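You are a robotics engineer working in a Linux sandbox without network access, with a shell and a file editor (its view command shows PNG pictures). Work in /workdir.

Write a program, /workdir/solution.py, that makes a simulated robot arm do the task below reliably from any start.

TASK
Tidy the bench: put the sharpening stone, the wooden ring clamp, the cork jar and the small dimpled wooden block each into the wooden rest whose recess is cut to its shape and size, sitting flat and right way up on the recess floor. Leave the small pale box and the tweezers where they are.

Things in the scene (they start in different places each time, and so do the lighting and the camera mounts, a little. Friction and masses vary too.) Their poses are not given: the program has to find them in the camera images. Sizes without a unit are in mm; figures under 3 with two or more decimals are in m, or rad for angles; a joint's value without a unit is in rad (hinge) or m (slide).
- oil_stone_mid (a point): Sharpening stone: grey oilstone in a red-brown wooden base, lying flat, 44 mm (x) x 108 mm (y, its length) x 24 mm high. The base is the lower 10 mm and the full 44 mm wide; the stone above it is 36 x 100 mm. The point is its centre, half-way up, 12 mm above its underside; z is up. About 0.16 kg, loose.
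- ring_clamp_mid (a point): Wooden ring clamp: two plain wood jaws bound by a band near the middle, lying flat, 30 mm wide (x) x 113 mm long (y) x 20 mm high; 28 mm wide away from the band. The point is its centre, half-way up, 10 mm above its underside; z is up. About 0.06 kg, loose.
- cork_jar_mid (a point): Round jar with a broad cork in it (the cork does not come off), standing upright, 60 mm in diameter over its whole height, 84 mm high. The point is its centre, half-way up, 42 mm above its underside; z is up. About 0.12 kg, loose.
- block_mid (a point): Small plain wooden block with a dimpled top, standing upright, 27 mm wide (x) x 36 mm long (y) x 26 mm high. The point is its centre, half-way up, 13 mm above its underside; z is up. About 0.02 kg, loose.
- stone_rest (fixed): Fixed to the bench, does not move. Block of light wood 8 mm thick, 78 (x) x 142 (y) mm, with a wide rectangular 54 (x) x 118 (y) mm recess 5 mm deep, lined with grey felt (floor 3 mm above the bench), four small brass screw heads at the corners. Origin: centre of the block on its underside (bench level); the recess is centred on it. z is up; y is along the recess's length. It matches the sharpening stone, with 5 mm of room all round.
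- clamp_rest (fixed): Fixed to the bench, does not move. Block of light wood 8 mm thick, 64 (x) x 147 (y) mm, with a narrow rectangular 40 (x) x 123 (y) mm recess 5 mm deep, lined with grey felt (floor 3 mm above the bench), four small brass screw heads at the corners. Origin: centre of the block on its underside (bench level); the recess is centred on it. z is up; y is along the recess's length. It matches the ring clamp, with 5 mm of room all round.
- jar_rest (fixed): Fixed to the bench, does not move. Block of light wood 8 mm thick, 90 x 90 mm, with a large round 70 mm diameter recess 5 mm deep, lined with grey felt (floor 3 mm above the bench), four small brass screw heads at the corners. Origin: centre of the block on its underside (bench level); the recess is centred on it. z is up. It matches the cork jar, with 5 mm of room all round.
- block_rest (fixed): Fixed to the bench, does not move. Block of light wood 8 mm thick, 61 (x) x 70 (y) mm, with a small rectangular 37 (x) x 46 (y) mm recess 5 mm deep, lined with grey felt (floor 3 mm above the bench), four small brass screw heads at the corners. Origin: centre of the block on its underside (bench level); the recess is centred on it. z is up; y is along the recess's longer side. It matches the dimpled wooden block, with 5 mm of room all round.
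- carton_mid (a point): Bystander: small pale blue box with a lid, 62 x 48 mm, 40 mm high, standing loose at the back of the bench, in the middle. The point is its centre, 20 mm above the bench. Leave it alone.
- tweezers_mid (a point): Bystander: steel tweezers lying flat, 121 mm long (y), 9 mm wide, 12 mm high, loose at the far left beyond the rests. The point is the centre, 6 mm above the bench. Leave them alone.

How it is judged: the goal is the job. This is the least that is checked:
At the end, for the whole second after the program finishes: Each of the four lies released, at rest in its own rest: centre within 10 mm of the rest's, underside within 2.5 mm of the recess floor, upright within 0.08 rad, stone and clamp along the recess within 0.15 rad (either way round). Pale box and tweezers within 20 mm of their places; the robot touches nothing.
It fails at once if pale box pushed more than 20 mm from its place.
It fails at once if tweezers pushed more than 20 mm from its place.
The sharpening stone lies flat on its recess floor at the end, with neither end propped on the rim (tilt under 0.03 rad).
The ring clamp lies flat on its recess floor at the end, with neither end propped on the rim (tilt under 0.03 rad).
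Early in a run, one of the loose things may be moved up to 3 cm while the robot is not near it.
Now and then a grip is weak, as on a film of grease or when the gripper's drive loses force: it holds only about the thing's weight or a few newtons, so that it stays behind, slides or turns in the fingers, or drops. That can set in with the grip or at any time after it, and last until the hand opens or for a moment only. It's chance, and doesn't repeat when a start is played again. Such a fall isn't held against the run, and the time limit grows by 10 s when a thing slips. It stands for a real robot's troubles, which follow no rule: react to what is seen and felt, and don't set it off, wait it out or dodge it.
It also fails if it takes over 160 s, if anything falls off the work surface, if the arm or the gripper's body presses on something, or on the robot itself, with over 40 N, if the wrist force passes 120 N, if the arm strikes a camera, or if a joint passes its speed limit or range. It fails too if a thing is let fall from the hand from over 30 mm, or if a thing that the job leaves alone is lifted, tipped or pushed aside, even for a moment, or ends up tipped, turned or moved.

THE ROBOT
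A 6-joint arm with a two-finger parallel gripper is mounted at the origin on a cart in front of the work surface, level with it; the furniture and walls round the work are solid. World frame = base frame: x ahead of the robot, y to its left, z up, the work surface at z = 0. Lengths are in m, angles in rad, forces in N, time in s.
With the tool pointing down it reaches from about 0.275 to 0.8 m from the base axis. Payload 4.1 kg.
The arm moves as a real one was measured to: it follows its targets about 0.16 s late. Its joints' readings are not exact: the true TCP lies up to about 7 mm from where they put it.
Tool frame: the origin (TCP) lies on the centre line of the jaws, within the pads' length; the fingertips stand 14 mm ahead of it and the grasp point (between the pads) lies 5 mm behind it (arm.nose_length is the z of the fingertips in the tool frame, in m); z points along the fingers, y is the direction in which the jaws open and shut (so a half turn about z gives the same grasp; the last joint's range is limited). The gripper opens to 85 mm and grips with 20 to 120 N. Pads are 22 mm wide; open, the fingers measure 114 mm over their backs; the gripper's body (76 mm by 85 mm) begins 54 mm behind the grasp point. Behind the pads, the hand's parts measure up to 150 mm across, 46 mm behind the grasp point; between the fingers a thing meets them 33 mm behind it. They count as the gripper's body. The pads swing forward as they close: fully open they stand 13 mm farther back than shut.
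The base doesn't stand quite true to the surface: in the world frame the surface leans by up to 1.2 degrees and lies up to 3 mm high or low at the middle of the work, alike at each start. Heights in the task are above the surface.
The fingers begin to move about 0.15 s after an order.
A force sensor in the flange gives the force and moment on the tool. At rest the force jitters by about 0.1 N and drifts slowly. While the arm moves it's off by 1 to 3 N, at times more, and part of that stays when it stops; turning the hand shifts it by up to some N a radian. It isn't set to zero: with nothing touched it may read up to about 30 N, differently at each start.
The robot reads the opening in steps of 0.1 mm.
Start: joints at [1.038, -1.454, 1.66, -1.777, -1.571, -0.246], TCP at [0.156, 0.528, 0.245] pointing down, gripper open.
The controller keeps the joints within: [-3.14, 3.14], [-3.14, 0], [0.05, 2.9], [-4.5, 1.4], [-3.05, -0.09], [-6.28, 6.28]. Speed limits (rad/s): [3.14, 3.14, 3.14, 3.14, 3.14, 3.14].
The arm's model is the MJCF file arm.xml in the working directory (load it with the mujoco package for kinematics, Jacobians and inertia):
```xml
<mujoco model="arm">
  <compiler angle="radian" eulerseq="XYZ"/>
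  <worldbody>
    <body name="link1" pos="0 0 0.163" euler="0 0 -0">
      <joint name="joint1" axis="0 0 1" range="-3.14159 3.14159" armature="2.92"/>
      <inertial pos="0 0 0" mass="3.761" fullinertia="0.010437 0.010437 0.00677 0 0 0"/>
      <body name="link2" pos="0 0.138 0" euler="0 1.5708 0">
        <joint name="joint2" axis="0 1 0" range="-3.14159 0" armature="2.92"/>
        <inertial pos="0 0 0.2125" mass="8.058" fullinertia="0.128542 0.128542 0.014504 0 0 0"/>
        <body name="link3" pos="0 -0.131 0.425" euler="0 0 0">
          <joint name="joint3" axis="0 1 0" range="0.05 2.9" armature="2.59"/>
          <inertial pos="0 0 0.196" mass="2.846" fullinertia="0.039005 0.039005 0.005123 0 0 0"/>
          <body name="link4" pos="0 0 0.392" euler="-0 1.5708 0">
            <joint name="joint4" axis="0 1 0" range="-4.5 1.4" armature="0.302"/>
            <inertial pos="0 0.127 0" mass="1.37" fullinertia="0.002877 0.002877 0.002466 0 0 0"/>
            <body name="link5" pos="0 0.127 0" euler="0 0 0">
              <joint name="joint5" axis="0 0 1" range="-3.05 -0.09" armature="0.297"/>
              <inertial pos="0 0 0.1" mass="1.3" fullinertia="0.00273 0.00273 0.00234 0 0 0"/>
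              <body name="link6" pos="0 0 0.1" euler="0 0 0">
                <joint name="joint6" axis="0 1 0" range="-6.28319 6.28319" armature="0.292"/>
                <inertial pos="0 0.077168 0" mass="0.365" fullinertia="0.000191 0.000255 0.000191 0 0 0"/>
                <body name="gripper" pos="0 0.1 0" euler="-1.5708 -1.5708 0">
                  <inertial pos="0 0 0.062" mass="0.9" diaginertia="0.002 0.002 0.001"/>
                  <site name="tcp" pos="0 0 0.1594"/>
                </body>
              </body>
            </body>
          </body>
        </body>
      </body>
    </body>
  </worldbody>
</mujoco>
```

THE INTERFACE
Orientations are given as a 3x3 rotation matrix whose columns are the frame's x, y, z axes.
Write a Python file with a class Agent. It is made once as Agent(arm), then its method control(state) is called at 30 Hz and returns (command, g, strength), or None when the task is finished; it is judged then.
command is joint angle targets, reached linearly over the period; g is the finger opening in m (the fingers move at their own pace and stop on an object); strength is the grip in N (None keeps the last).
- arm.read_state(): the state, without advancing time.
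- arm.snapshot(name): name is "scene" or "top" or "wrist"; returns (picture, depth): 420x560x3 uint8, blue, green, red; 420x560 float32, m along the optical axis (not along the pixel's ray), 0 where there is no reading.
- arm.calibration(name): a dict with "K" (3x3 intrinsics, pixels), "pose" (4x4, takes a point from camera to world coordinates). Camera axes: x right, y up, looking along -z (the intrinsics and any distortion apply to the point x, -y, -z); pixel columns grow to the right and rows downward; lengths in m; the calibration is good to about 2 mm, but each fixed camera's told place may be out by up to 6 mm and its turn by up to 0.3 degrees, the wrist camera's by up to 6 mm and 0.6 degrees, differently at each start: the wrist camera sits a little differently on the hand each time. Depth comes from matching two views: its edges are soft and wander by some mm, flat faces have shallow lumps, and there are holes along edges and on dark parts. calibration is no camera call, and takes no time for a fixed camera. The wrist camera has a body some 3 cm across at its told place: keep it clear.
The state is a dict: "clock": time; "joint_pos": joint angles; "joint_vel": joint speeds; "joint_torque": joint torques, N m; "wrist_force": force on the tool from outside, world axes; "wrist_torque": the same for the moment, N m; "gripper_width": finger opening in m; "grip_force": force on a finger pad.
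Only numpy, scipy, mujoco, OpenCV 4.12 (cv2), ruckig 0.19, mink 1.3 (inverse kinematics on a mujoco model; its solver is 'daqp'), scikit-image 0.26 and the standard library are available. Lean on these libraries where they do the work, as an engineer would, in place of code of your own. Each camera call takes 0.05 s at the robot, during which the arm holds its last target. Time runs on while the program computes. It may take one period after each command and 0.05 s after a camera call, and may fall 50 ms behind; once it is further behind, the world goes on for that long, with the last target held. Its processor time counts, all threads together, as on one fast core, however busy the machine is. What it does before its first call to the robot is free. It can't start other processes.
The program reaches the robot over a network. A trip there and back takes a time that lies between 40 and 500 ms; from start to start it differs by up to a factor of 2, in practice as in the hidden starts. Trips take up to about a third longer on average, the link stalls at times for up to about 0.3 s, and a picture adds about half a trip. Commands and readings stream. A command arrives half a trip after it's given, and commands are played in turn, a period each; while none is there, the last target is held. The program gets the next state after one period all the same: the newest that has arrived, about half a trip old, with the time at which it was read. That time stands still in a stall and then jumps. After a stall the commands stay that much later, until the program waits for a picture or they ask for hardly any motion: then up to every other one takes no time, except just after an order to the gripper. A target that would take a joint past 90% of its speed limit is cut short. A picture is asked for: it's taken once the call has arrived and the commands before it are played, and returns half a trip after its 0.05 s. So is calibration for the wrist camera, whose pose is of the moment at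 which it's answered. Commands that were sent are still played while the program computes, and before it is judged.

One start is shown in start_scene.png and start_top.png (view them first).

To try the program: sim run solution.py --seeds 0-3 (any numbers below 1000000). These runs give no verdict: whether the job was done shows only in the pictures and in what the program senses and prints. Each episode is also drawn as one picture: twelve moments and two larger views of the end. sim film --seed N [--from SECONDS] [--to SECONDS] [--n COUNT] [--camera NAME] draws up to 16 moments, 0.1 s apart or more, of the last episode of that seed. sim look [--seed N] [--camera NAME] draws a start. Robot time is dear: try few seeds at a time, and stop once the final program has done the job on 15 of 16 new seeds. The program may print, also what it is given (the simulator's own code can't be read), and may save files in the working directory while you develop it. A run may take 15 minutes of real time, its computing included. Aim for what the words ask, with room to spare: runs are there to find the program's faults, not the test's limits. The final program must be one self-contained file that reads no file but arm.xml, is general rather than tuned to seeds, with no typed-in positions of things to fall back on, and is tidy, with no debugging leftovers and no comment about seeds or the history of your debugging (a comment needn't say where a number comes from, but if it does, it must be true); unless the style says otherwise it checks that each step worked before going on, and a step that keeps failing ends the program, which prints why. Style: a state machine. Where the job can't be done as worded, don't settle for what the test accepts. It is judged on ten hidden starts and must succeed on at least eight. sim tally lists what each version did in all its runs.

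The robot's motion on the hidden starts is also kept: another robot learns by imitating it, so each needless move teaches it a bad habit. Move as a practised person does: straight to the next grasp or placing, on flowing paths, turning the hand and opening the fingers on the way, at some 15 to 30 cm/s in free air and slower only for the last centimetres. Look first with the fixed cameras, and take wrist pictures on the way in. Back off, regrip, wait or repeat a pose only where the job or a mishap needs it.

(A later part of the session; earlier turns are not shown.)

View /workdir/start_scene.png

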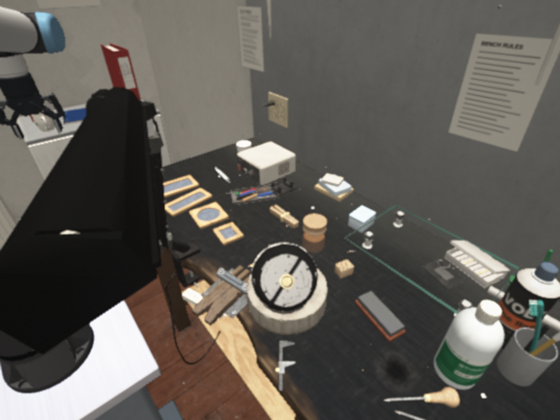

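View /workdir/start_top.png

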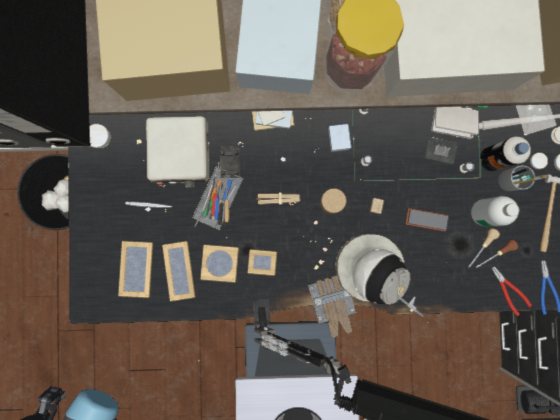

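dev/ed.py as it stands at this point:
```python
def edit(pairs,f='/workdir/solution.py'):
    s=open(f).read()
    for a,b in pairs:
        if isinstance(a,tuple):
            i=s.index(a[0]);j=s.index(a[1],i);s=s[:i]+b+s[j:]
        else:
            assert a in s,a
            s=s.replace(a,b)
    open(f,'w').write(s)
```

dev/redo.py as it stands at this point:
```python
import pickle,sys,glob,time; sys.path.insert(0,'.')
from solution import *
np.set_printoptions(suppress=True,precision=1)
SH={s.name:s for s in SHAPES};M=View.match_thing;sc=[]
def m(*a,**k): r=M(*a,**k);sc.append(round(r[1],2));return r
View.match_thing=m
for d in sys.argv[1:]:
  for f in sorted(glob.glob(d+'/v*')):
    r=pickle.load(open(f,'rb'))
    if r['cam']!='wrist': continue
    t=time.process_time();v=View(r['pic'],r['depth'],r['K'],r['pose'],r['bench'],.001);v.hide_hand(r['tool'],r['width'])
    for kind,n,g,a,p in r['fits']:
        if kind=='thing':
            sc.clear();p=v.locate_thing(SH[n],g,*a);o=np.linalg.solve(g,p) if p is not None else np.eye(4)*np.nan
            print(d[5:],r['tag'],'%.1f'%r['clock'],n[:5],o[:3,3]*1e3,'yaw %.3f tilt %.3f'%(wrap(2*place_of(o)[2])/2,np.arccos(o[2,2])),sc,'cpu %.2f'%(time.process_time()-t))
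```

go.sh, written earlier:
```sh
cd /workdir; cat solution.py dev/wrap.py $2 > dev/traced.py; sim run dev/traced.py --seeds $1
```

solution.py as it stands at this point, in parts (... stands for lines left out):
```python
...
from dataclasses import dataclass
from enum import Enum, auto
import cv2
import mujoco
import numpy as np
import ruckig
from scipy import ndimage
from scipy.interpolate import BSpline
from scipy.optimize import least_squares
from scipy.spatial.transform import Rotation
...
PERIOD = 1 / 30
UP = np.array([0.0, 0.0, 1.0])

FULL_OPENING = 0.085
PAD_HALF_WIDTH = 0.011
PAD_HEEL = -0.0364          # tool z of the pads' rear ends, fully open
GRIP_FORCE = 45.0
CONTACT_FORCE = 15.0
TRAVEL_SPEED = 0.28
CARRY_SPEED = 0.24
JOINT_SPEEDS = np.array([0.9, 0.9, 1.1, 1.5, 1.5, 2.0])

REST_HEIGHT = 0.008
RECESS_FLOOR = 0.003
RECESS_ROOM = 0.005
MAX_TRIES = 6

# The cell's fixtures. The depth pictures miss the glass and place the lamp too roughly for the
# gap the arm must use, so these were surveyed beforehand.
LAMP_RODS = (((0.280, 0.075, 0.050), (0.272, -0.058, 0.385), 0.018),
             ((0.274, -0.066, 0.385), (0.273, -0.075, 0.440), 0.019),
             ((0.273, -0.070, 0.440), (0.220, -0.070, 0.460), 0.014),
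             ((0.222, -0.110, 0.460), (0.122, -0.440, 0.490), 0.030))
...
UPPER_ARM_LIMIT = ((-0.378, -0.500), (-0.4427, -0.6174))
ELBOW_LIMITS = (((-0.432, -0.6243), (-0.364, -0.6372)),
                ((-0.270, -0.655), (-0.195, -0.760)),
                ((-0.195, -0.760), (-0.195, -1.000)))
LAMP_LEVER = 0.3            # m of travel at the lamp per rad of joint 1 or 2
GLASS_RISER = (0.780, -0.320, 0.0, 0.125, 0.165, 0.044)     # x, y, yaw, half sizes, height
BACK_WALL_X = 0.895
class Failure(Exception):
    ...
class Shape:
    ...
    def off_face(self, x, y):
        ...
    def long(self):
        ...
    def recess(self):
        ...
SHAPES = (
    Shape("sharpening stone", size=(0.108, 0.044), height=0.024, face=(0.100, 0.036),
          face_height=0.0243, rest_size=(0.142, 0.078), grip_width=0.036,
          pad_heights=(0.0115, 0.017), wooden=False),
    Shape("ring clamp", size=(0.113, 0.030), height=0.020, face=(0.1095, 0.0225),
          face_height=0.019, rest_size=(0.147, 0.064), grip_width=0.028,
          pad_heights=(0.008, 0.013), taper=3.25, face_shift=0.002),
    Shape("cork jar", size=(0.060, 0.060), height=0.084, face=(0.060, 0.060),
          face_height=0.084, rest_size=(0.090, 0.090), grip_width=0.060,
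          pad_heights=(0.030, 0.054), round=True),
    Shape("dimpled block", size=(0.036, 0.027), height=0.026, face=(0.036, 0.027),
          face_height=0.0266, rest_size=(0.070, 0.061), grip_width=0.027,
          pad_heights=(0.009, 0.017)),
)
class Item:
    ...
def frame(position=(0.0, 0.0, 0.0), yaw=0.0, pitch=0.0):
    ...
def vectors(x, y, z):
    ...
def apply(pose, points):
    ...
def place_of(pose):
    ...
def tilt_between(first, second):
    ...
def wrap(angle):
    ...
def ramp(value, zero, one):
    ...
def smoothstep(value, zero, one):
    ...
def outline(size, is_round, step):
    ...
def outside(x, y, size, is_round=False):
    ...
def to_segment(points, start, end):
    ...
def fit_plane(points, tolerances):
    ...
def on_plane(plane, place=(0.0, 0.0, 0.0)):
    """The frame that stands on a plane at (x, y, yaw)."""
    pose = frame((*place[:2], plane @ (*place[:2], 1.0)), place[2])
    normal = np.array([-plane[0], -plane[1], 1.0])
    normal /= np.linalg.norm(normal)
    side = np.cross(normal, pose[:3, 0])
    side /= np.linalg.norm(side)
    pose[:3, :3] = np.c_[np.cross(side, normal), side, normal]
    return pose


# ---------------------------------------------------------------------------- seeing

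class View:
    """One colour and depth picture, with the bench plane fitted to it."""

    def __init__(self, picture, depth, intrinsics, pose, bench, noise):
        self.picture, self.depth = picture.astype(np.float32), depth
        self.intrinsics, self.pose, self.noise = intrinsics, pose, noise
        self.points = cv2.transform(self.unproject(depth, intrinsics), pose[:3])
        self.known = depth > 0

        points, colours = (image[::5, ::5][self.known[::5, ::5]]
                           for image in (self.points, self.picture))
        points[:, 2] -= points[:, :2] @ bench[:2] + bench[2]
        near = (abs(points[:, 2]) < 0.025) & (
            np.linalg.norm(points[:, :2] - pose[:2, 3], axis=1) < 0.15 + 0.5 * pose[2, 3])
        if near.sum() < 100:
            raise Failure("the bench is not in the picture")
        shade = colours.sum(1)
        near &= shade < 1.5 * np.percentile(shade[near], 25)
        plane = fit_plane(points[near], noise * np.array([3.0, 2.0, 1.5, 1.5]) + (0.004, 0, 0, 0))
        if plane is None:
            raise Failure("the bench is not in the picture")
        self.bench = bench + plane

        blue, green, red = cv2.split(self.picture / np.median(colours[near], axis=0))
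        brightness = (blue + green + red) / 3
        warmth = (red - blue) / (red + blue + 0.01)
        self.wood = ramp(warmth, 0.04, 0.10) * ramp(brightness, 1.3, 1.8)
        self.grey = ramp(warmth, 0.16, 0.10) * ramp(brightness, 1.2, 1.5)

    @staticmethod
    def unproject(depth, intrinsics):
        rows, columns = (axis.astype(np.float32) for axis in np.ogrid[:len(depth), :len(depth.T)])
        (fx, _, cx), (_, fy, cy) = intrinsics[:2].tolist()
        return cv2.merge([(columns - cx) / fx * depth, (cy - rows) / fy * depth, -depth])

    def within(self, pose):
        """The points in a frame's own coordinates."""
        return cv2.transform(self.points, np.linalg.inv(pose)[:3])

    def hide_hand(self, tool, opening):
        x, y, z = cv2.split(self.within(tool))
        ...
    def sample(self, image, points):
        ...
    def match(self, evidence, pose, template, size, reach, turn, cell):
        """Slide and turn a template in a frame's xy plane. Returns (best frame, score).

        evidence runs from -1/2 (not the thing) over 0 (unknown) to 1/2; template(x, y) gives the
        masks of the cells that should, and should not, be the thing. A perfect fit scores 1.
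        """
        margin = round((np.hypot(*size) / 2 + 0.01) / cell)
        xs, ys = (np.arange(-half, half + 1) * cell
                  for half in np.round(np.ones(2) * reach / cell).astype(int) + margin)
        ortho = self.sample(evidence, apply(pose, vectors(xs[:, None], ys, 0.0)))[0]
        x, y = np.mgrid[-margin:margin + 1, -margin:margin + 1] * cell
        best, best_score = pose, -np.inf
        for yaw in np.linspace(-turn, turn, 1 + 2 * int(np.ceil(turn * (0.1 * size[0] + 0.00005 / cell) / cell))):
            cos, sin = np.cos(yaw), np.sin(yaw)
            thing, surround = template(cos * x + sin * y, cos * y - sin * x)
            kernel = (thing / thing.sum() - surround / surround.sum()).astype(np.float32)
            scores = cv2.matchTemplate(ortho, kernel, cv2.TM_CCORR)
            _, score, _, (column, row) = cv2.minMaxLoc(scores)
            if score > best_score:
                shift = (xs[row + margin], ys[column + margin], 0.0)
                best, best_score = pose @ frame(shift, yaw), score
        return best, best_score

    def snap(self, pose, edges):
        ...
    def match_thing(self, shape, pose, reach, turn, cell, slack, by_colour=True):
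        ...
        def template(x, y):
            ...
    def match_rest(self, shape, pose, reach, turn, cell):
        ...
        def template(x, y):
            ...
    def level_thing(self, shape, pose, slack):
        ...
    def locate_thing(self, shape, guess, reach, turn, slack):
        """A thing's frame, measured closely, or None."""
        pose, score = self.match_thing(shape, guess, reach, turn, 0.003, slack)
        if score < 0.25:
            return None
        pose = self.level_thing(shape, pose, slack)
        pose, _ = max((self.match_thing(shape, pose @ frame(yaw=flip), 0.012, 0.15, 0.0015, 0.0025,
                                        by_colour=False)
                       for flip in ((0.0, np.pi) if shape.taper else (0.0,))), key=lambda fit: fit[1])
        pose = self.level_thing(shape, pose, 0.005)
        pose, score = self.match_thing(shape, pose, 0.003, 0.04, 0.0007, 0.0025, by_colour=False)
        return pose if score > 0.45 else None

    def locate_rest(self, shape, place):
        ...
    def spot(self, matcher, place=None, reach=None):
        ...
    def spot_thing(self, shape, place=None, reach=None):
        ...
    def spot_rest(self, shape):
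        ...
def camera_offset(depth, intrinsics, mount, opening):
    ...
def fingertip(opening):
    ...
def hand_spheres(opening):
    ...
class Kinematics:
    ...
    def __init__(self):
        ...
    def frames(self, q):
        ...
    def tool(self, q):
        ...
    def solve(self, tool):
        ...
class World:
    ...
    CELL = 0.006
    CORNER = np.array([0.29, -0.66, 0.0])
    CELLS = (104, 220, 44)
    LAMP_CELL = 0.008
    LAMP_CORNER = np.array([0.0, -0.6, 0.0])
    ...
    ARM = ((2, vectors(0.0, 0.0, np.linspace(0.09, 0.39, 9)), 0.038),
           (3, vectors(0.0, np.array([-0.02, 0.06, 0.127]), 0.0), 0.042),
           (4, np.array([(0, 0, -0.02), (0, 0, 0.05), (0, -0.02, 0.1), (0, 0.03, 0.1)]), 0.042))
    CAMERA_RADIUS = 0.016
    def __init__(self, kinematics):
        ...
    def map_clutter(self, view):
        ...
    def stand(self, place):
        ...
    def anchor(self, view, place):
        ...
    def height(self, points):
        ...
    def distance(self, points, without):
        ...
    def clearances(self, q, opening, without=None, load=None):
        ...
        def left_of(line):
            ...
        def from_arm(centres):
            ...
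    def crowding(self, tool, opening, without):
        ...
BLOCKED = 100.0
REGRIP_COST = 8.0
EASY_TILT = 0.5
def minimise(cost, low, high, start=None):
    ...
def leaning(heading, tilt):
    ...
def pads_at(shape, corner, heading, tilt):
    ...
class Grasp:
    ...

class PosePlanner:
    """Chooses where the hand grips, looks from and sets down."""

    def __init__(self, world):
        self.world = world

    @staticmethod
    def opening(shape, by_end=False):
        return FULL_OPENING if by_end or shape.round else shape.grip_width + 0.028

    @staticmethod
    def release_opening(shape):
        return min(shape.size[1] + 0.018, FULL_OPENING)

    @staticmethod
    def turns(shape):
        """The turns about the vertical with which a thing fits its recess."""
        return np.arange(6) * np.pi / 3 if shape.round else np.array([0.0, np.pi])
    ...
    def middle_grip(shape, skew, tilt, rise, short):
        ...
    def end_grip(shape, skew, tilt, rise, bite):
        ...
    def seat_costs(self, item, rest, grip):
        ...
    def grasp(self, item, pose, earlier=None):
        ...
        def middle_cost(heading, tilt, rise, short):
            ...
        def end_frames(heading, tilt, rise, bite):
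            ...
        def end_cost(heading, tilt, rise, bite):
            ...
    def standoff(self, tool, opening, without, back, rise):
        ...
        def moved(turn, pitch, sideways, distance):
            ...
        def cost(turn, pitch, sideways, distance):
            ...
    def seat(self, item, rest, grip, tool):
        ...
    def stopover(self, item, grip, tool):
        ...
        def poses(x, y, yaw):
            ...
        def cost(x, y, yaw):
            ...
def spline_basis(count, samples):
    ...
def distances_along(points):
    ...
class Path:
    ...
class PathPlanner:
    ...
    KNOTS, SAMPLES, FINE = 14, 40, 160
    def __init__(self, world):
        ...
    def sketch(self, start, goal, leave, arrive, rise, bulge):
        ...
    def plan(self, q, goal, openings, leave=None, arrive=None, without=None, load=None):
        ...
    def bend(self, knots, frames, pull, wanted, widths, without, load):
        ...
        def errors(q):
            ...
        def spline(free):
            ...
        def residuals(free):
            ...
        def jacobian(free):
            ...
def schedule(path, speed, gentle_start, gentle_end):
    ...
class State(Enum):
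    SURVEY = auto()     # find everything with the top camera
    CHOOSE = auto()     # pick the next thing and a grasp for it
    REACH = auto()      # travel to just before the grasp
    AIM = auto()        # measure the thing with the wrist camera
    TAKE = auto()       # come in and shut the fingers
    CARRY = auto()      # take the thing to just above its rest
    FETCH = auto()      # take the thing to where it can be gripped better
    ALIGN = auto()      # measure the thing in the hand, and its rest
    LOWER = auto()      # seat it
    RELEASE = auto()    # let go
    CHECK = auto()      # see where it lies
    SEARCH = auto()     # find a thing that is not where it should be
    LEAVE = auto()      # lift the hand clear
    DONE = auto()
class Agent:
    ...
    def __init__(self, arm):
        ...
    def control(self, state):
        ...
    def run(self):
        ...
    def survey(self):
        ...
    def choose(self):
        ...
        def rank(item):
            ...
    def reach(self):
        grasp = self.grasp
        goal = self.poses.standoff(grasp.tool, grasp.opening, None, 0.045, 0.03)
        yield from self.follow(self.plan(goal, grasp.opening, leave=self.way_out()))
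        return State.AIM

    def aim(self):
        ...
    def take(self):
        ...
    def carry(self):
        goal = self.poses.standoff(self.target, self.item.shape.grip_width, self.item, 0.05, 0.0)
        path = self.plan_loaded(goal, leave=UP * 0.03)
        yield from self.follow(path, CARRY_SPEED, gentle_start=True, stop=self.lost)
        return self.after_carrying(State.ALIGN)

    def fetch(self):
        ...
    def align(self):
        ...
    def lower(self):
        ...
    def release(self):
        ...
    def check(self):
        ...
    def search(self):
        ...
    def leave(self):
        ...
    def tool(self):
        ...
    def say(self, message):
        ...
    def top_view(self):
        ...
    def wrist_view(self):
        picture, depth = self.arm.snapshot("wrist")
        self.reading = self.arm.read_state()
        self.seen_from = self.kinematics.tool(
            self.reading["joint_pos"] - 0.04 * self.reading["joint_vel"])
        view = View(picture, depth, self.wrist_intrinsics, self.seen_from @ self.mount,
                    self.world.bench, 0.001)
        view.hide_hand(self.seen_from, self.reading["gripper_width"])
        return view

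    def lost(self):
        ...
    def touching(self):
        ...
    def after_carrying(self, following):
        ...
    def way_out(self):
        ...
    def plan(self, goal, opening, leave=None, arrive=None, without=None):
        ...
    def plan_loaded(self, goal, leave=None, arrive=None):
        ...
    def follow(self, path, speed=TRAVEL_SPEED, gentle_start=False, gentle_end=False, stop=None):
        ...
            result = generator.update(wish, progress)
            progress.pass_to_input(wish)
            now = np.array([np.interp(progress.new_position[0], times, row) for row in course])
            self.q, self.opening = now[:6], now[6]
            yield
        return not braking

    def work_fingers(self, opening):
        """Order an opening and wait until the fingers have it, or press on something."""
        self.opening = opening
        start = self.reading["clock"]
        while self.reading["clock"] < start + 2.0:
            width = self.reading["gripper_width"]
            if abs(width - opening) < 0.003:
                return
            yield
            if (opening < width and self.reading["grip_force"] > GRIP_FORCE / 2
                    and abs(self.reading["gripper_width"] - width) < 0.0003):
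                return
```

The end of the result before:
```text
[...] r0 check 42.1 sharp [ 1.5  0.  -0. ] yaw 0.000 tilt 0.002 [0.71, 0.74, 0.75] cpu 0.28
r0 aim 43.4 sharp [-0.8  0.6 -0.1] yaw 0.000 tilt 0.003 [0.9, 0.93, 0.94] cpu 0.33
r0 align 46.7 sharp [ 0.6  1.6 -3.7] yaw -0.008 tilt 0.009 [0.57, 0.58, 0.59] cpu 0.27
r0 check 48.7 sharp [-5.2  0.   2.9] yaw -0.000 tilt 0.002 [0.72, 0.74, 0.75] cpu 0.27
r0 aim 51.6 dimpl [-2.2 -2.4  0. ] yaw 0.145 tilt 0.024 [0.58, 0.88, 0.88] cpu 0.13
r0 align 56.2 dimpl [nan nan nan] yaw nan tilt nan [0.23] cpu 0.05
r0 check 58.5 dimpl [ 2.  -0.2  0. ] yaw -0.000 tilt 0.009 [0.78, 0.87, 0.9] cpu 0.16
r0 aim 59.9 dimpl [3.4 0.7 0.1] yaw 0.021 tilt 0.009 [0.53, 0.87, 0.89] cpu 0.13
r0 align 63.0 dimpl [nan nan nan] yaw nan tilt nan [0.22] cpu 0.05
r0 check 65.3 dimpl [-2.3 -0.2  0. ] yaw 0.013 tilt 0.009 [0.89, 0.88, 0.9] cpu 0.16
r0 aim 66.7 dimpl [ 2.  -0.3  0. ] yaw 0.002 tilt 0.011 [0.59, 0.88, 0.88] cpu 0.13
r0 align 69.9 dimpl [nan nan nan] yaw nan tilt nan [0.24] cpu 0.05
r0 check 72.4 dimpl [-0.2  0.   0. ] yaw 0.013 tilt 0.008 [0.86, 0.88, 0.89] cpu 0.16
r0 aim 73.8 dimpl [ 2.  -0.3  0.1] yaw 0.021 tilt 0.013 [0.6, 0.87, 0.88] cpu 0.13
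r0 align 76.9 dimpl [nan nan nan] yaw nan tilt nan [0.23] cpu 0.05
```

```bash
cd /workdir; cat > dev/lg.py <<'E'
import pickle,sys,glob; sys.path.insert(0,'.')
from solution import *
np.set_printoptions(suppress=True,precision=1,linewidth=200)
L=pickle.load(open(sys.argv[1]+'/log.pkl','rb'));K=Kinematics();a,b=map(float,sys.argv[2:4]);f0=None
for tag,st,r in L:
    if a<=st['clock']<=b and r:
        if f0 is None: f0=st['wrist_force']
        print('%.3f %-7s'%(st['clock'],tag),K.tool(r[0])[:3,3]*1e3,K.tool(st['joint_pos'])[:3,3]*1e3,'g %.1f w %.1f f %.0f'%(r[1]*1e3,st['gripper_width']*1e3,st['grip_force']),st['wrist_force']-f0)
E
python dev/lg.py data/r0 28.1 31.2;python dev/lg.py data/r0 47.3 49.2
```

```text
28.108 reach   [557.2  94.8  60.7] [550.2  93.3  33.2] g 62.2 w 62.0 f 0 [0. 0. 0.]
28.133 reach   [558.2  95.   64.5] [550.3  93.3  33.7] g 62.6 w 62.0 f 0 [-0.2  0.4 -0.5]
28.167 reach   [559.4  95.3  68.6] [550.6  93.4  34.9] g 63.2 w 62.0 f 0 [ 0.2  0.3 -0.4]
28.192 reach   [561.1  95.6  74. ] [550.9  93.4  36.1] g 63.9 w 62.0 f 0 [ 0.3 -0.5 -0.4]
28.233 reach   [562.2  95.8  77.4] [551.6  93.6  38.6] g 64.0 w 62.0 f 0 [ 0.  -0.7 -1.1]
28.275 reach   [563.4  96.   81.1] [552.4  93.7  41.8] g 64.0 w 62.0 f 0 [-0.2  0.1 -0.4]
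28.300 reach   [564.7  96.3  85.1] [552.9  93.9  44. ] g 64.0 w 62.0 f 0 [-0.7  0.3 -0.3]
28.333 reach   [566.1  96.5  89.4] [553.8  94.   47.2] g 64.0 w 62.0 f 0 [-0.2  0.9  0.6]
28.375 reach   [567.3  96.8  93. ] [555.   94.3  51.7] g 64.0 w 62.0 f 0 [0.1 0.2 0.2]
28.408 reach   [568.1  96.9  95.6] [556.   94.5  55.3] g 64.0 w 62.0 f 0 [0.1 0.9 0.3]
28.433 reach   [568.7  97.   97.3] [556.7  94.7  58.2] g 64.0 w 62.1 f 0 [ 0.4  0.8 -0. ]
28.450 reach   [569.   97.1  98.3] [557.2  94.8  60.2] g 64.0 w 62.1 f 0 [ 0.2  1.4 -0.8]
28.500 reach   [569.1  97.1  98.8] [559.   95.1  66.3] g 64.0 w 62.8 f 0 [0.2 0.9 0.4]
28.542 reach   [569.2  97.1  98.9] [560.6  95.4  71.3] g 64.0 w 63.6 f 0 [ 0.4  0.5 -0.2]
28.567 reach   [569.2  97.1  98.9] [561.5  95.6  74.3] g 64.0 w 64.0 f 0 [ 0.3  0.6 -0.3]
28.600 take    [569.2  97.1  98.9] [562.8  95.9  78.3] g 64.0 w 64.0 f 0 [ 0.2  0.2 -0.4]
29.000 take    [569.1  97.1  98.7] [569.1  97.1  98.7] g 64.0 w 64.0 f 0 [0.3 0.5 0. ]
29.033 take    [568.9  97.1  98.1] [569.2  97.1  98.8] g 64.0 w 64.0 f 0 [ 0.2 -0.1  0.3]
29.075 take    [568.5  97.   96.8] [569.2  97.1  98.8] g 64.0 w 64.0 f 0 [ 0.1  0.3 -0.2]
29.108 take    [567.8  96.8  94.9] [569.2  97.1  98.9] g 64.0 w 64.0 f 0 [0.5 0.7 0.4]
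29.133 take    [566.9  96.6  91.9] [569.2  97.1  98.9] g 64.0 w 64.0 f 0 [-0.   0.5  0.2]
29.167 take    [565.5  96.3  87.9] [569.2  97.1  98.9] g 64.0 w 64.0 f 0 [0.3 0.4 0. ]
29.200 take    [563.9  95.9  83. ] [569.2  97.1  98.9] g 64.0 w 64.0 f 0 [-0.   0.5 -0. ]
29.233 take    [562.2  95.5  77.8] [569.2  97.1  98.9] g 64.0 w 64.0 f 0 [0.  0.5 0.1]
29.267 take    [560.6  95.2  73.2] [569.2  97.1  98.8] g 64.0 w 64.0 f 0 [0.  0.3 0.5]
29.300 take    [559.2  94.9  69. ] [569.1  97.1  98.5] g 64.0 w 64.0 f 0 [0.1 0.5 0.9]
29.333 take    [557.8  94.5  64.6] [568.9  97.   98. ] g 64.0 w 64.0 f 0 [ 0.  -0.3  1.3]
29.375 take    [556.1  94.1  59. ] [568.5  96.9  96.6] g 64.0 w 64.0 f 0 [0.4 0.4 1.8]
29.408 take    [554.7  93.8  54. ] [568.   96.8  94.9] g 64.0 w 64.0 f 0 [0.8 0.4 2.2]
29.442 take    [553.5  93.6  49.6] [567.3  96.6  92.8] g 64.0 w 64.0 f 0 [1.  1.  1.6]
29.442 take    [552.6  93.4  45.9] [567.3  96.6  92.8] g 64.0 w 64.0 f 0 [1.  1.  1.6]
29.508 take    [551.8  93.2  42.8] [565.4  96.2  86.8] g 64.0 w 64.0 f 0 [-0.   0.1  1.2]
29.533 take    [551.2  93.   40.2] [564.5  96.   84. ] g 64.0 w 64.0 f 0 [-0.2  0.   1.2]
29.567 take    [550.6  92.9  38.1] [563.1  95.7  80.1] g 64.0 w 64.0 f 0 [0.2 1.7 1.2]
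29.600 take    [550.2  92.8  36.5] [561.7  95.4  75.9] g 64.0 w 64.0 f 0 [-0.1  0.8  0.6]
29.633 take    [549.9  92.7  35.2] [560.3  95.1  71.5] g 64.0 w 64.0 f 0 [0.2 0.7 0.3]
29.667 take    [549.6  92.7  34.1] [558.9  94.7  66.9] g 64.0 w 64.0 f 0 [0.7 0.7 0.5]
29.683 take    [549.4  92.6  33.3] [558.2  94.6  64.6] g 64.0 w 64.0 f 0 [0.6 0.7 0.4]
29.733 take    [549.3  92.6  32.7] [556.1  94.1  57.7] g 64.0 w 64.0 f 0 [-0.2  0.9  0.1]
29.767 take    [549.2  92.6  32.3] [554.9  93.9  53.5] g 64.0 w 64.0 f 0 [-0.   0.9 -0.5]
29.792 take    [549.1  92.6  32. ] [554.   93.7  50.6] g 64.0 w 64.0 f 0 [-0.6  0.9 -0.4]
29.833 take    [549.1  92.6  31.8] [552.8  93.4  46.4] g 64.0 w 64.0 f 0 [-0.3  0.6 -0.1]
29.867 take    [549.1  92.6  31.7] [552.1  93.2  43.5] g 64.0 w 64.0 f 0 [0.1 0.6 0.5]
29.900 take    [549.   92.6  31.7] [551.4  93.1  41. ] g 64.0 w 64.0 f 0 [ 1.  -0.5  0.5]
29.917 take    [549.   92.6  31.7] [551.1  93.   40. ] g 64.0 w 64.0 f 0 [ 1.5 -0.2  0.8]
29.942 take+   [549.   92.6  31.7] [550.7  93.   38.5] g 0.0 w 64.0 f 0 [0.8 0.2 1. ]
29.983 take+   [549.   92.6  31.7] [550.2  92.8  36.6] g 0.0 w 64.0 f 0 [0.1 0.3 0.5]
30.008 take+   [549.   92.6  31.7] [550.   92.8  35.6] g 0.0 w 64.0 f 0 [0.3 0.2 0.7]
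30.067 take+   [549.   92.6  31.7] [549.6  92.7  34. ] g 0.0 w 64.0 f 0 [-0.1  0.3  1.2]
30.100 take+   [549.   92.6  31.7] [549.4  92.6  33.3] g 0.0 w 64.0 f 0 [0.1 0.1 0.9]
30.133 take+   [549.   92.6  31.7] [549.3  92.6  32.8] g 0.0 w 64.0 f 0 [0.2 0.  0.8]
30.158 take+   [549.   92.6  31.7] [549.2  92.6  32.5] g 0.0 w 64.0 f 0 [-0.4 -0.2  1.2]
30.192 take+   [549.   92.6  31.7] [549.2  92.6  32.2] g 0.0 w 64.0 f 0 [0.2 0.1 1.2]
30.233 take+   [549.   92.6  31.7] [549.1  92.6  32. ] g 0.0 w 64.0 f 0 [-0.   0.1  1.1]
30.275 take+   [549.   92.6  31.7] [549.1  92.6  31.9] g 0.0 w 64.0 f 0 [ 0.  -0.2  0.9]
30.308 take+   [549.   92.6  31.7] [549.1  92.6  31.8] g 0.0 w 62.6 f 0 [-0.1  0.   0.8]
30.325 take+   [549.   92.6  31.7] [549.1  92.6  31.8] g 0.0 w 60.5 f 0 [0.3 0.  0.7]
30.367 take+   [549.   92.6  31.7] [549.1  92.6  31.8] g 0.0 w 54.6 f 0 [0.1 0.2 0.6]
30.392 take+   [549.   92.6  31.7] [549.1  92.5  31.7] g 0.0 w 50.9 f 0 [0.1 0.1 0.6]
30.425 take+   [549.   92.6  31.7] [549.1  92.5  31.7] g 0.0 w 45.9 f 0 [0.2 0.1 0.8]
30.458 take+   [549.   92.6  31.7] [549.   92.5  31.7] g 0.0 w 40.9 f 0 [ 0.2 -0.   0.8]
30.483 take+   [549.   92.6  31.7] [549.1  92.5  31.7] g 0.0 w 37.0 f 0 [ 0.2 -0.1  0.8]
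30.533 take+   [549.   92.6  31.7] [549.2  92.5  32. ] g 0.0 w 34.3 f 45 [-0.   0.3  3.6]
30.567 carry   [549.   92.6  31.7] [549.2  92.5  32. ] g 0.0 w 34.3 f 45 [0.3 0.6 4.1]
30.600 carry   [549.   92.6  31.8] [549.2  92.5  32. ] g 0.0 w 34.3 f 45 [0.2 0.4 4.4]
30.617 carry   [549.   92.6  32. ] [549.2  92.5  32. ] g 0.0 w 34.3 f 45 [0.3 0.6 4. ]
30.667 carry   [549.   92.6  32.3] [549.2  92.5  32. ] g 0.0 w 34.3 f 45 [0.4 0.5 4.2]
30.700 carry   [549.   92.6  32.9] [549.2  92.5  32. ] g 0.0 w 34.3 f 45 [0.5 0.5 4.2]
30.725 carry   [549.   92.6  33.8] [549.2  92.5  32. ] g 0.0 w 34.3 f 45 [0.3 0.4 4. ]
30.750 carry   [549.   92.6  35.1] [549.2  92.5  32. ] g 0.0 w 34.3 f 45 [0.6 0.6 4.2]
30.800 carry   [549.   92.6  36.8] [549.2  92.5  32. ] g 0.0 w 34.3 f 45 [0.5 0.7 4. ]
30.833 carry   [549.   92.6  39. ] [549.2  92.5  32. ] g 0.0 w 34.3 f 45 [0.3 0.5 4.2]
30.875 carry   [548.9  92.6  41.9] [549.2  92.5  32. ] g 0.0 w 34.3 f 45 [0.6 0.5 3.1]
30.892 carry   [548.7  92.6  45.6] [549.2  92.5  32. ] g 0.0 w 34.3 f 45 [1.  0.5 2.5]
30.892 carry   [548.1  92.8  49.8] [549.2  92.5  32. ] g 0.0 w 34.3 f 45 [1.  0.5 2.5]
30.967 carry   [546.9  93.1  53.6] [549.1  92.6  32.1] g 0.0 w 34.2 f 45 [-0.2  0.5 -1.5]
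31.000 carry   [545.   93.5  56.6] [549.   92.6  32.4] g 0.0 w 34.2 f 45 [ 0.1  0.5 -1.9]
31.042 carry   [542.2  94.2  59. ] [548.9  92.6  33.2] g 0.0 w 34.2 f 45 [ 0.1  0.3 -1.8]
31.067 carry   [538.5  95.1  60.8] [548.9  92.6  33.8] g 0.0 w 34.2 f 45 [ 0.2  0.3 -1.9]
31.108 carry   [534.   96.5  62.3] [548.9  92.6  35. ] g 0.0 w 34.2 f 45 [ 0.7  0.5 -2. ]
31.133 carry   [528.8  98.4  63.6] [548.9  92.6  35.9] g 0.0 w 34.2 f 45 [ 0.5  0.2 -1.6]
31.150 carry   [523.  101.   64.6] [548.9  92.6  36.6] g 0.0 w 34.2 f 45 [ 0.5  0.1 -2.3]
31.200 carry   [516.8 104.3  65.6] [548.7  92.6  39.6] g 0.0 w 34.2 f 45 [-0.2  1.1 -1.7]
47.317 lower   [435.6 192.9  52.8] [451.2 185.2  75.2] g 0.0 w 34.2 f 45 [0. 0. 0.]
47.350 lower   [435.  193.2  49.4] [450.5 184.8  73.8] g 0.0 w 34.2 f 45 [0.6 0.3 0.4]
47.383 lower   [434.7 193.3  46.2] [449.7 184.6  72.2] g 0.0 w 34.2 f 45 [0.1 0.3 0.5]
47.417 lower   [434.6 193.4  43.6] [448.5 184.8  70.5] g 0.0 w 34.2 f 45 [1.1 0.4 1.2]
47.450 lower   [434.6 193.4  41.5] [447.  185.5  68.5] g 0.0 w 34.2 f 45 [1.3 0.2 1.2]
47.483 lower   [434.6 193.4  39.8] [445.2 186.6  66.5] g 0.0 w 34.2 f 45 [ 1.  -1.   0.1]
47.517 lower   [434.6 193.5  38.5] [443.4 187.8  64.4] g 0.0 w 34.2 f 45 [ 0.8 -0.3 -0.1]
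47.550 lower   [434.6 193.5  37.5] [441.7 188.9  62.3] g 0.0 w 34.2 f 45 [ 0.6 -0.3 -0.4]
47.583 lower   [434.6 193.5  36.8] [440.  190.   59.8] g 0.0 w 34.2 f 45 [-0.1 -1.1  0.2]
47.625 lower   [434.6 193.5  36.2] [438.3 191.   56.4] g 0.0 w 34.2 f 45 [-0.2 -1.6 -0.3]
47.658 lower   [434.6 193.5  35.8] [437.3 191.6  53.5] g 0.0 w 34.2 f 45 [ 0.3 -1.2 -0.5]
47.683 lower   [434.6 193.5  35.5] [436.7 192.   51.3] g 0.0 w 34.2 f 45 [ 1.  -0.4  0.2]
47.725 lower   [434.6 193.5  35.4] [435.9 192.5  47.9] g 0.0 w 34.2 f 45 [ 1.   0.1 -0.2]
47.750 lower   [434.6 193.5  35.3] [435.5 192.8  46. ] g 0.0 w 34.2 f 45 [0.6 0.1 0.2]
47.783 lower   [434.6 193.5  35.3] [435.1 193.   43.8] g 0.0 w 34.2 f 45 [ 0.3 -0.5 -0.2]
47.825 lower   [434.6 193.5  35.3] [434.8 193.2  41.5] g 0.0 w 34.2 f 45 [0.9 0.1 0.5]
47.850 lower+  [434.6 193.5  35.3] [434.7 193.3  40.3] g 62.0 w 34.2 f 45 [ 0.9 -0.1  0.1]
47.883 lower+  [434.6 193.5  35.3] [434.6 193.4  39.1] g 62.0 w 34.2 f 45 [ 0.7  0.4 -0.5]
48.217 lower+  [434.6 193.5  35.3] [434.5 193.5  35.4] g 62.0 w 38.9 f 0 [ 0.1 -0.   2.2]
48.250 lower+  [434.6 193.5  35.3] [434.6 193.5  35.3] g 62.0 w 43.7 f 0 [ 0.1 -0.4  2.1]
48.283 lower+  [434.6 193.5  35.3] [434.6 193.5  35.3] g 62.0 w 48.7 f 0 [ 0.3 -0.2  2.1]
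48.317 lower+  [434.6 193.5  35.3] [434.6 193.5  35.3] g 62.0 w 53.6 f 0 [ 0.3 -0.1  2.2]
48.342 lower+  [434.6 193.5  35.3] [434.6 193.5  35.3] g 62.0 w 57.3 f 0 [0.2 0.1 1.9]
48.375 reach   [434.6 193.5  35.3] [434.6 193.5  35.3] g 62.0 w 61.3 f 0 [0.5 0.1 2.1]
48.867 reach   [434.6 193.5  35.5] [434.6 193.5  35.3] g 62.0 w 62.0 f 0 [0.4 0.1 2. ]
48.917 reach   [434.7 193.4  36. ] [434.6 193.5  35.3] g 62.0 w 62.0 f 0 [0.  0.3 2.2]
48.933 reach   [435.  193.4  36.9] [434.6 193.5  35.3] g 62.0 w 62.0 f 0 [0.5 0.1 2.1]
48.958 reach   [435.3 193.4  38.3] [434.6 193.5  35.3] g 62.0 w 62.0 f 0 [ 0.5 -0.2  2.3]
49.008 reach   [435.9 193.3  40.5] [434.6 193.5  35.3] g 62.0 w 62.0 f 0 [0.2 0.1 2.4]
49.050 reach   [436.7 193.3  43.3] [434.6 193.5  35.3] g 62.0 w 62.0 f 0 [0.5 0.4 2.1]
49.067 reach   [437.8 193.2  46.5] [434.6 193.5  35.3] g 62.0 w 62.0 f 0 [ 0.4 -0.   2.1]
49.100 reach   [439.1 192.9  50. ] [434.6 193.5  35.3] g 62.0 w 62.0 f 0 [ 0.2 -0.3  1.9]
49.158 reach   [440.8 192.1  53.2] [434.6 193.5  35.4] g 62.0 w 62.0 f 0 [ 0.8 -0.1  1.6]
49.183 reach   [442.8 190.8  56.1] [434.6 193.5  35.6] g 62.0 w 62.0 f 0 [0.3 0.  2.3]
```

```bash
cd /workdir; python - <<'E'
import sys;sys.path.insert(0,'/workdir/dev')
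from ed import edit
edit([
(("        x, y = np.mgrid[-margin","            scores = cv2"),'''        thing, surround = template(*(np.mgrid[-margin:margin + 1, -margin:margin + 1] * cell))
        upright = (thing / thing.sum() - surround / surround.sum()).astype(np.float32)
        step = min(3 * cell / size[0], 0.25)
        best, best_score = pose, -np.inf
        for yaw in np.linspace(-turn, turn, 1 + 2 * int(np.ceil(turn / step))):
            turning = cv2.getRotationMatrix2D((margin, margin), np.degrees(yaw), 1.0)
            kernel = cv2.warpAffine(upright, turning, upright.shape)
'''),
("self.wood = ramp(warmth, 0.04, 0.10) * ramp(brightness, 1.3, 1.8)","""glare = picture[..., 2] > 250
        self.wood = np.maximum(ramp(warmth, 0.04, 0.10), glare) * ramp(brightness, 1.3, 1.8)"""),
("pose, 0.003, 0.04, 0.0007, 0.0025, by_colour=False)","pose, 0.003, 0.004 / shape.face[0], 0.0007, 0.0025,\n                                       by_colour=False)"),
("return pose if score > 0.45 else None","return pose if score > 0.35 else None"),
("""        yield from self.follow(self.plan(goal, grasp.opening, leave=self.way_out()))
""","""        yield from self.follow(self.plan(goal, grasp.opening, leave=self.way_out()))
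        yield from self.settle()
"""),
("""gentle_start=True, stop=self.lost)
""","""gentle_start=True, stop=self.lost)
        yield from self.settle()
"""),
("0.04 * self.reading[\"joint_vel\"]","0.1 * self.reading[\"joint_vel\"]"),
("    def work_fingers(",'''    @staticmethod
    def settle():
        """Let the lagging arm catch up, so that a picture's pose is known."""
        for _ in range(4):
            yield

    def work_fingers('''),
("CONTACT_FORCE = 15.0","CONTACT_FORCE = 10.0"),
])
E
OMP_NUM_THREADS=1 python dev/redo.py data/r0 | sed -n '1,6p;19,23p'; OMP_NUM_THREADS=1 python dev/t2.py | cut -c1-130 | grep -v offset | head -15
cat > dev/glass.py <<'E'

_A2=Agent
class Agent(_A2):
    def leave(s):
        yield from super().leave()
        K=s.kinematics
        def post(p,q1,q2,x0):
            def r(x):
                T=K.tool(np.r_[q1,q2,x]);return np.r_[T[:3,3]-p,T[2,1]*.1]
            return np.r_[q1,q2,least_squares(r,x0).x]
        for p,q1,q2,w in [((.53,-.325),-.425,-.61,.085),((.565,-.31),-.425,-.61,.085),((.56,-.31),-.385,-.56,.085),((.56,-.31),-.385,-.56,.036),((.617,-.235),-.41,-.6,.055)]:
            x=np.array([1.,-1.,-2.45,2.65]);zs=np.linspace(.05,.015,5)
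            T=K.tool(post([*p,.058],q1,q2,x));yield from s.follow(s.plan(T,w,leave=s.way_out() if p[0]==.53 else None))
            qs=np.unwrap([s.q]+[post([*p,z],q1,q2,x) for z in zs],axis=0)
            for t in np.linspace(0,1,15): s.q=qs[0]+(qs[1]-qs[0])*t;yield
            for _ in range(15): yield
            v=s.wrist_view();bz=v.bench@(*p,1);f0=s.reading['wrist_force'].copy()
            for t in np.linspace(0,4,260):
                s.q=np.array([np.interp(t,range(5),k) for k in qs[1:].T]);yield
                if np.linalg.norm(s.reading['wrist_force']-f0)>3: break
            q=s.reading['joint_pos'];T=K.tool(q);s.world.anchor(v,p);g=s.world.clearances(q,w)[0]
            print('touch',t,T[:3,3],'bench %.4f'%bz,'az %.1f tilt %.1f'%(np.degrees(np.arctan2(-T[1,2],-T[0,2])),np.degrees(np.arccos(-T[2,2]))),s.reading['wrist_force']-f0,'model',g[5:].min(),g[5:].argmin()+5,q.round(4).tolist(),w)
            a=s.q
            for t in np.linspace(0,1,20): s.q=a+(qs[0]-a)*smoothstep(t,0,1);yield
        return State.DONE
E
sed -i 's/^MAX_TRIES = 6/MAX_TRIES = 3/' solution.py; bash dev/go.sh 3 dev/glass.py
```

```text
r0 aim 4.3 ring  [-3.6  1.4  0.4] yaw -0.056 tilt 0.009 [0.79, 0.77, 0.67, 0.79] cpu 0.35
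r0 align 8.6 ring  [ 5.3 -1.8 -1.1] yaw -0.037 tilt 0.020 [0.5, 0.46, 0.47, 0.48] cpu 0.25
r0 check 10.3 ring  [ 1.6 -3.7  3.3] yaw -0.037 tilt 0.008 [0.51, 0.6, 0.58, 0.61] cpu 0.25
r0 aim 12.9 sharp [ 0.1 -3.8 -0. ] yaw -0.037 tilt 0.005 [0.86, 0.91, 0.94] cpu 0.26
r0 align 17.6 sharp [-3.2  1.9 -1.3] yaw 0.020 tilt 0.016 [0.52, 0.53, 0.54] cpu 0.19
r0 check 20.1 sharp [-3. -0. -0.] yaw 0.000 tilt 0.002 [0.67, 0.7, 0.71] cpu 0.18
r0 aim 51.6 dimpl [-1.6 -2.1  0. ] yaw 0.150 tilt 0.022 [0.85, 0.86, 0.88] cpu 0.08
r0 align 56.2 dimpl [ 0.5  0.7 -0.9] yaw -0.000 tilt 0.008 [0.52, 0.57, 0.57] cpu 0.09
r0 check 58.5 dimpl [ 2.  -0.2  0. ] yaw -0.000 tilt 0.009 [0.89, 0.87, 0.9] cpu 0.10
r0 aim 59.9 dimpl [3.4 0.7 0.1] yaw -0.000 tilt 0.010 [0.92, 0.87, 0.89] cpu 0.08
r0 align 63.0 dimpl [-2.5 -0.3 -3.1] yaw 0.094 tilt 0.017 [0.57, 0.59, 0.6] cpu 0.09
ik 1.6747253372528803e-05
sharpeni [ 0.6168 -0.1042 -1.1924] 0.83 [ 0.428  0.188 -0.   ] 0.74 | 2nd [ 0.7802  0.5145 -1.2924] 0.34
ring cla [0.633  0.022  1.6708] 0.71 [ 0.453   0.2952 -0.0982] 0.69 | 2nd [ 0.6219  0.1995 -0.2618] 0.36
cork jar [ 0.543 -0.367 -0.   ] 0.75 [ 0.442  0.412 -0.   ] 0.74 | 2nd [ 0.57  -0.547 -0.   ] 0.24
dimpled  [ 0.6   -0.252  0.2  ] 0.73 [ 0.428   0.077  -1.5041] 0.75 | 2nd [ 0.633   0.017  -1.5708] 0.52
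time 0.012710330999999853 0.6193217070000001 0.045895098999999995
sharpeni [ 0.543  -0.3597  1.428 ] 0.85 [0.4418 0.0972 0.1447] 0.76 | 2nd [ 0.7789  0.5288 -1.2852] 0.33
ring cla [ 0.6097  0.037  -1.4399] 0.73 [ 0.444  0.308 -0.   ] 0.7 | 2nd [ 0.6167  0.213  -0.2618] 0.42
cork jar [ 0.624 -0.077 -0.   ] 0.76 [ 0.433  0.202 -0.   ] 0.74 | 2nd [ 0.567 -0.533 -0.   ] 0.24
dimpled  [ 0.597  -0.235  -1.5708] 0.67 [ 0.435   0.425  -1.5708] 0.76 | 2nd [ 0.328  -0.085  -1.3708] 0.47
time 0.01200677799999994 0.5546809440000002 0.04779449599999985
sharpeni [0.62   0.035  1.2852] 0.86 [ 0.462   0.1998 -0.1447] 0.78 | 2nd [ 0.8028 -0.5456 -1.378 ] 0.39
ring cla [ 0.567  -0.355   1.4708] 0.62 [0.4552 0.083  0.0982] 0.71 | 2nd [ 0.34   -0.08    1.5708] 0.34
cork jar [ 0.633 -0.092 -0.   ] 0.68 [ 0.465   0.41   -0.1333] 0.73 | 2nd [ 0.642 -0.097 -0.   ] 0.22
dimpled  [ 0.608 -0.228 -0.   ] 0.71 [ 0.452   0.31   -1.6375] 0.78 | 2nd [ 0.5081 -0.5195 -0.2244] 0.48
seed 3: ran (30.6 s, 1.22 s of it while the program computed)
  peaks (forces smoothed over 0.04 s; joint_speed as a share of its limit): {'wrist_N': 4.37, 'joint_speed': 0.48}
  printed:
    data/r18807881
       0.0 reach ring  -> [0.6307 0.0437 0.0912] az 96 tilt 28 w 0.0854
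          aim ring  d [ 3.7 -0.8  0.3] yaw 3.086 tilt 0.008 [ 0.6334  0.0257 -1.5266]
       4.2 take ring  -> [0.6334 0.0269 0.0273] az 92 tilt 29 w 0.0560 cost 0.9 [ 1.611   0.5004  0.01   -0.0001]
       6.0 carry ring  -> [0.4277 0.2974 0.0741] az 175 tilt 29 w 0.0270
          align rest d [ 4.01  2.61 -0.01] z 0.0007
          align ring  d [ 3.8 -1.3  0. ] yaw -3.142 tilt 0.011 [0.4327 0.2957 3.0434]
       8.6 lower ring  -> [0.4523 0.2983 0.0308] az 174 tilt 29 w 0.0268
          check ring  d [-0.3 -0.   3.4] yaw -3.142 tilt 0.006 [ 0.4573  0.2977 -0.1115]
      10.4 s  the ring clamp is in its rest
      10.4 reach sharp -> [ 0.5823 -0.0648  0.0819] az 111 tilt 59 w 0.0480
          aim sharp d [-1.5 -0.8 -0. ] yaw -0.057 tilt 0.002 [ 0.5959 -0.1023 -1.2498]
      13.0 take sharp -> [ 0.5951 -0.0997  0.0279] az 108 tilt 57 w 0.0640 cost 1.2 [1.8782 0.9974 0.0126 0.0011]
      14.7 carry sharp -> [0.4725 0.1878 0.0586] az -0 tilt 57 w 0.0346
          align rest d [0.64 2.2  0.02] z 0.0003
          align sharp d [ 1.4  0.4 -0.2] yaw 0.018 tilt 0.017 [ 0.4685  0.1875 -3.124 ]
      17.8 lower sharp -> [0.4326 0.1898 0.0322] az -0 tilt 57 w 0.0346
          check sharp d [-0.7  0.6  2.9] yaw 0.000 tilt 0.003 [ 0.4292  0.1896 -3.1255]
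      19.7 s  the sharpening stone is in its rest
      19.7 reach dimpl -> [ 0.6299 -0.2414  0.0895] az 19 tilt 47 w 0.0620
          aim dimpl d [-0.4  0.4  0. ] yaw 0.224 tilt 0.014 [ 0.5996 -0.2517  0.4243]
      22.6 take dimpl -> [ 0.5979 -0.2523  0.0295] az 20 tilt 50 w 0.0550 cost 2.0 [ 0.3464  0.8676  0.014  -0.0038]
      24.3 carry dimpl -> [0.4253 0.1131 0.0655] az 94 tilt 50 w 0.0246
          align rest d [1.41 0.91 0.03] z -0.0005
          align dimpl d [-0.8 -3.4  0.4] yaw 0.000 tilt 0.015 [0.4288 0.1144 1.6375]
      27.2 lower dimpl -> [0.4291 0.0763 0.0335] az 96 tilt 49 w 0.0246
          check dimpl d [-0.4  0.6  3.1] yaw -0.000 tilt 0.015 [0.4288 0.0774 1.6703]
      29.0 s  the dimpled block is in its rest
      29.0 s  stopped in CHOOSE: cannot reach the cork jar
seed 3 drawn, picture: /workdir/pics/film_15_3.png
1 run
```

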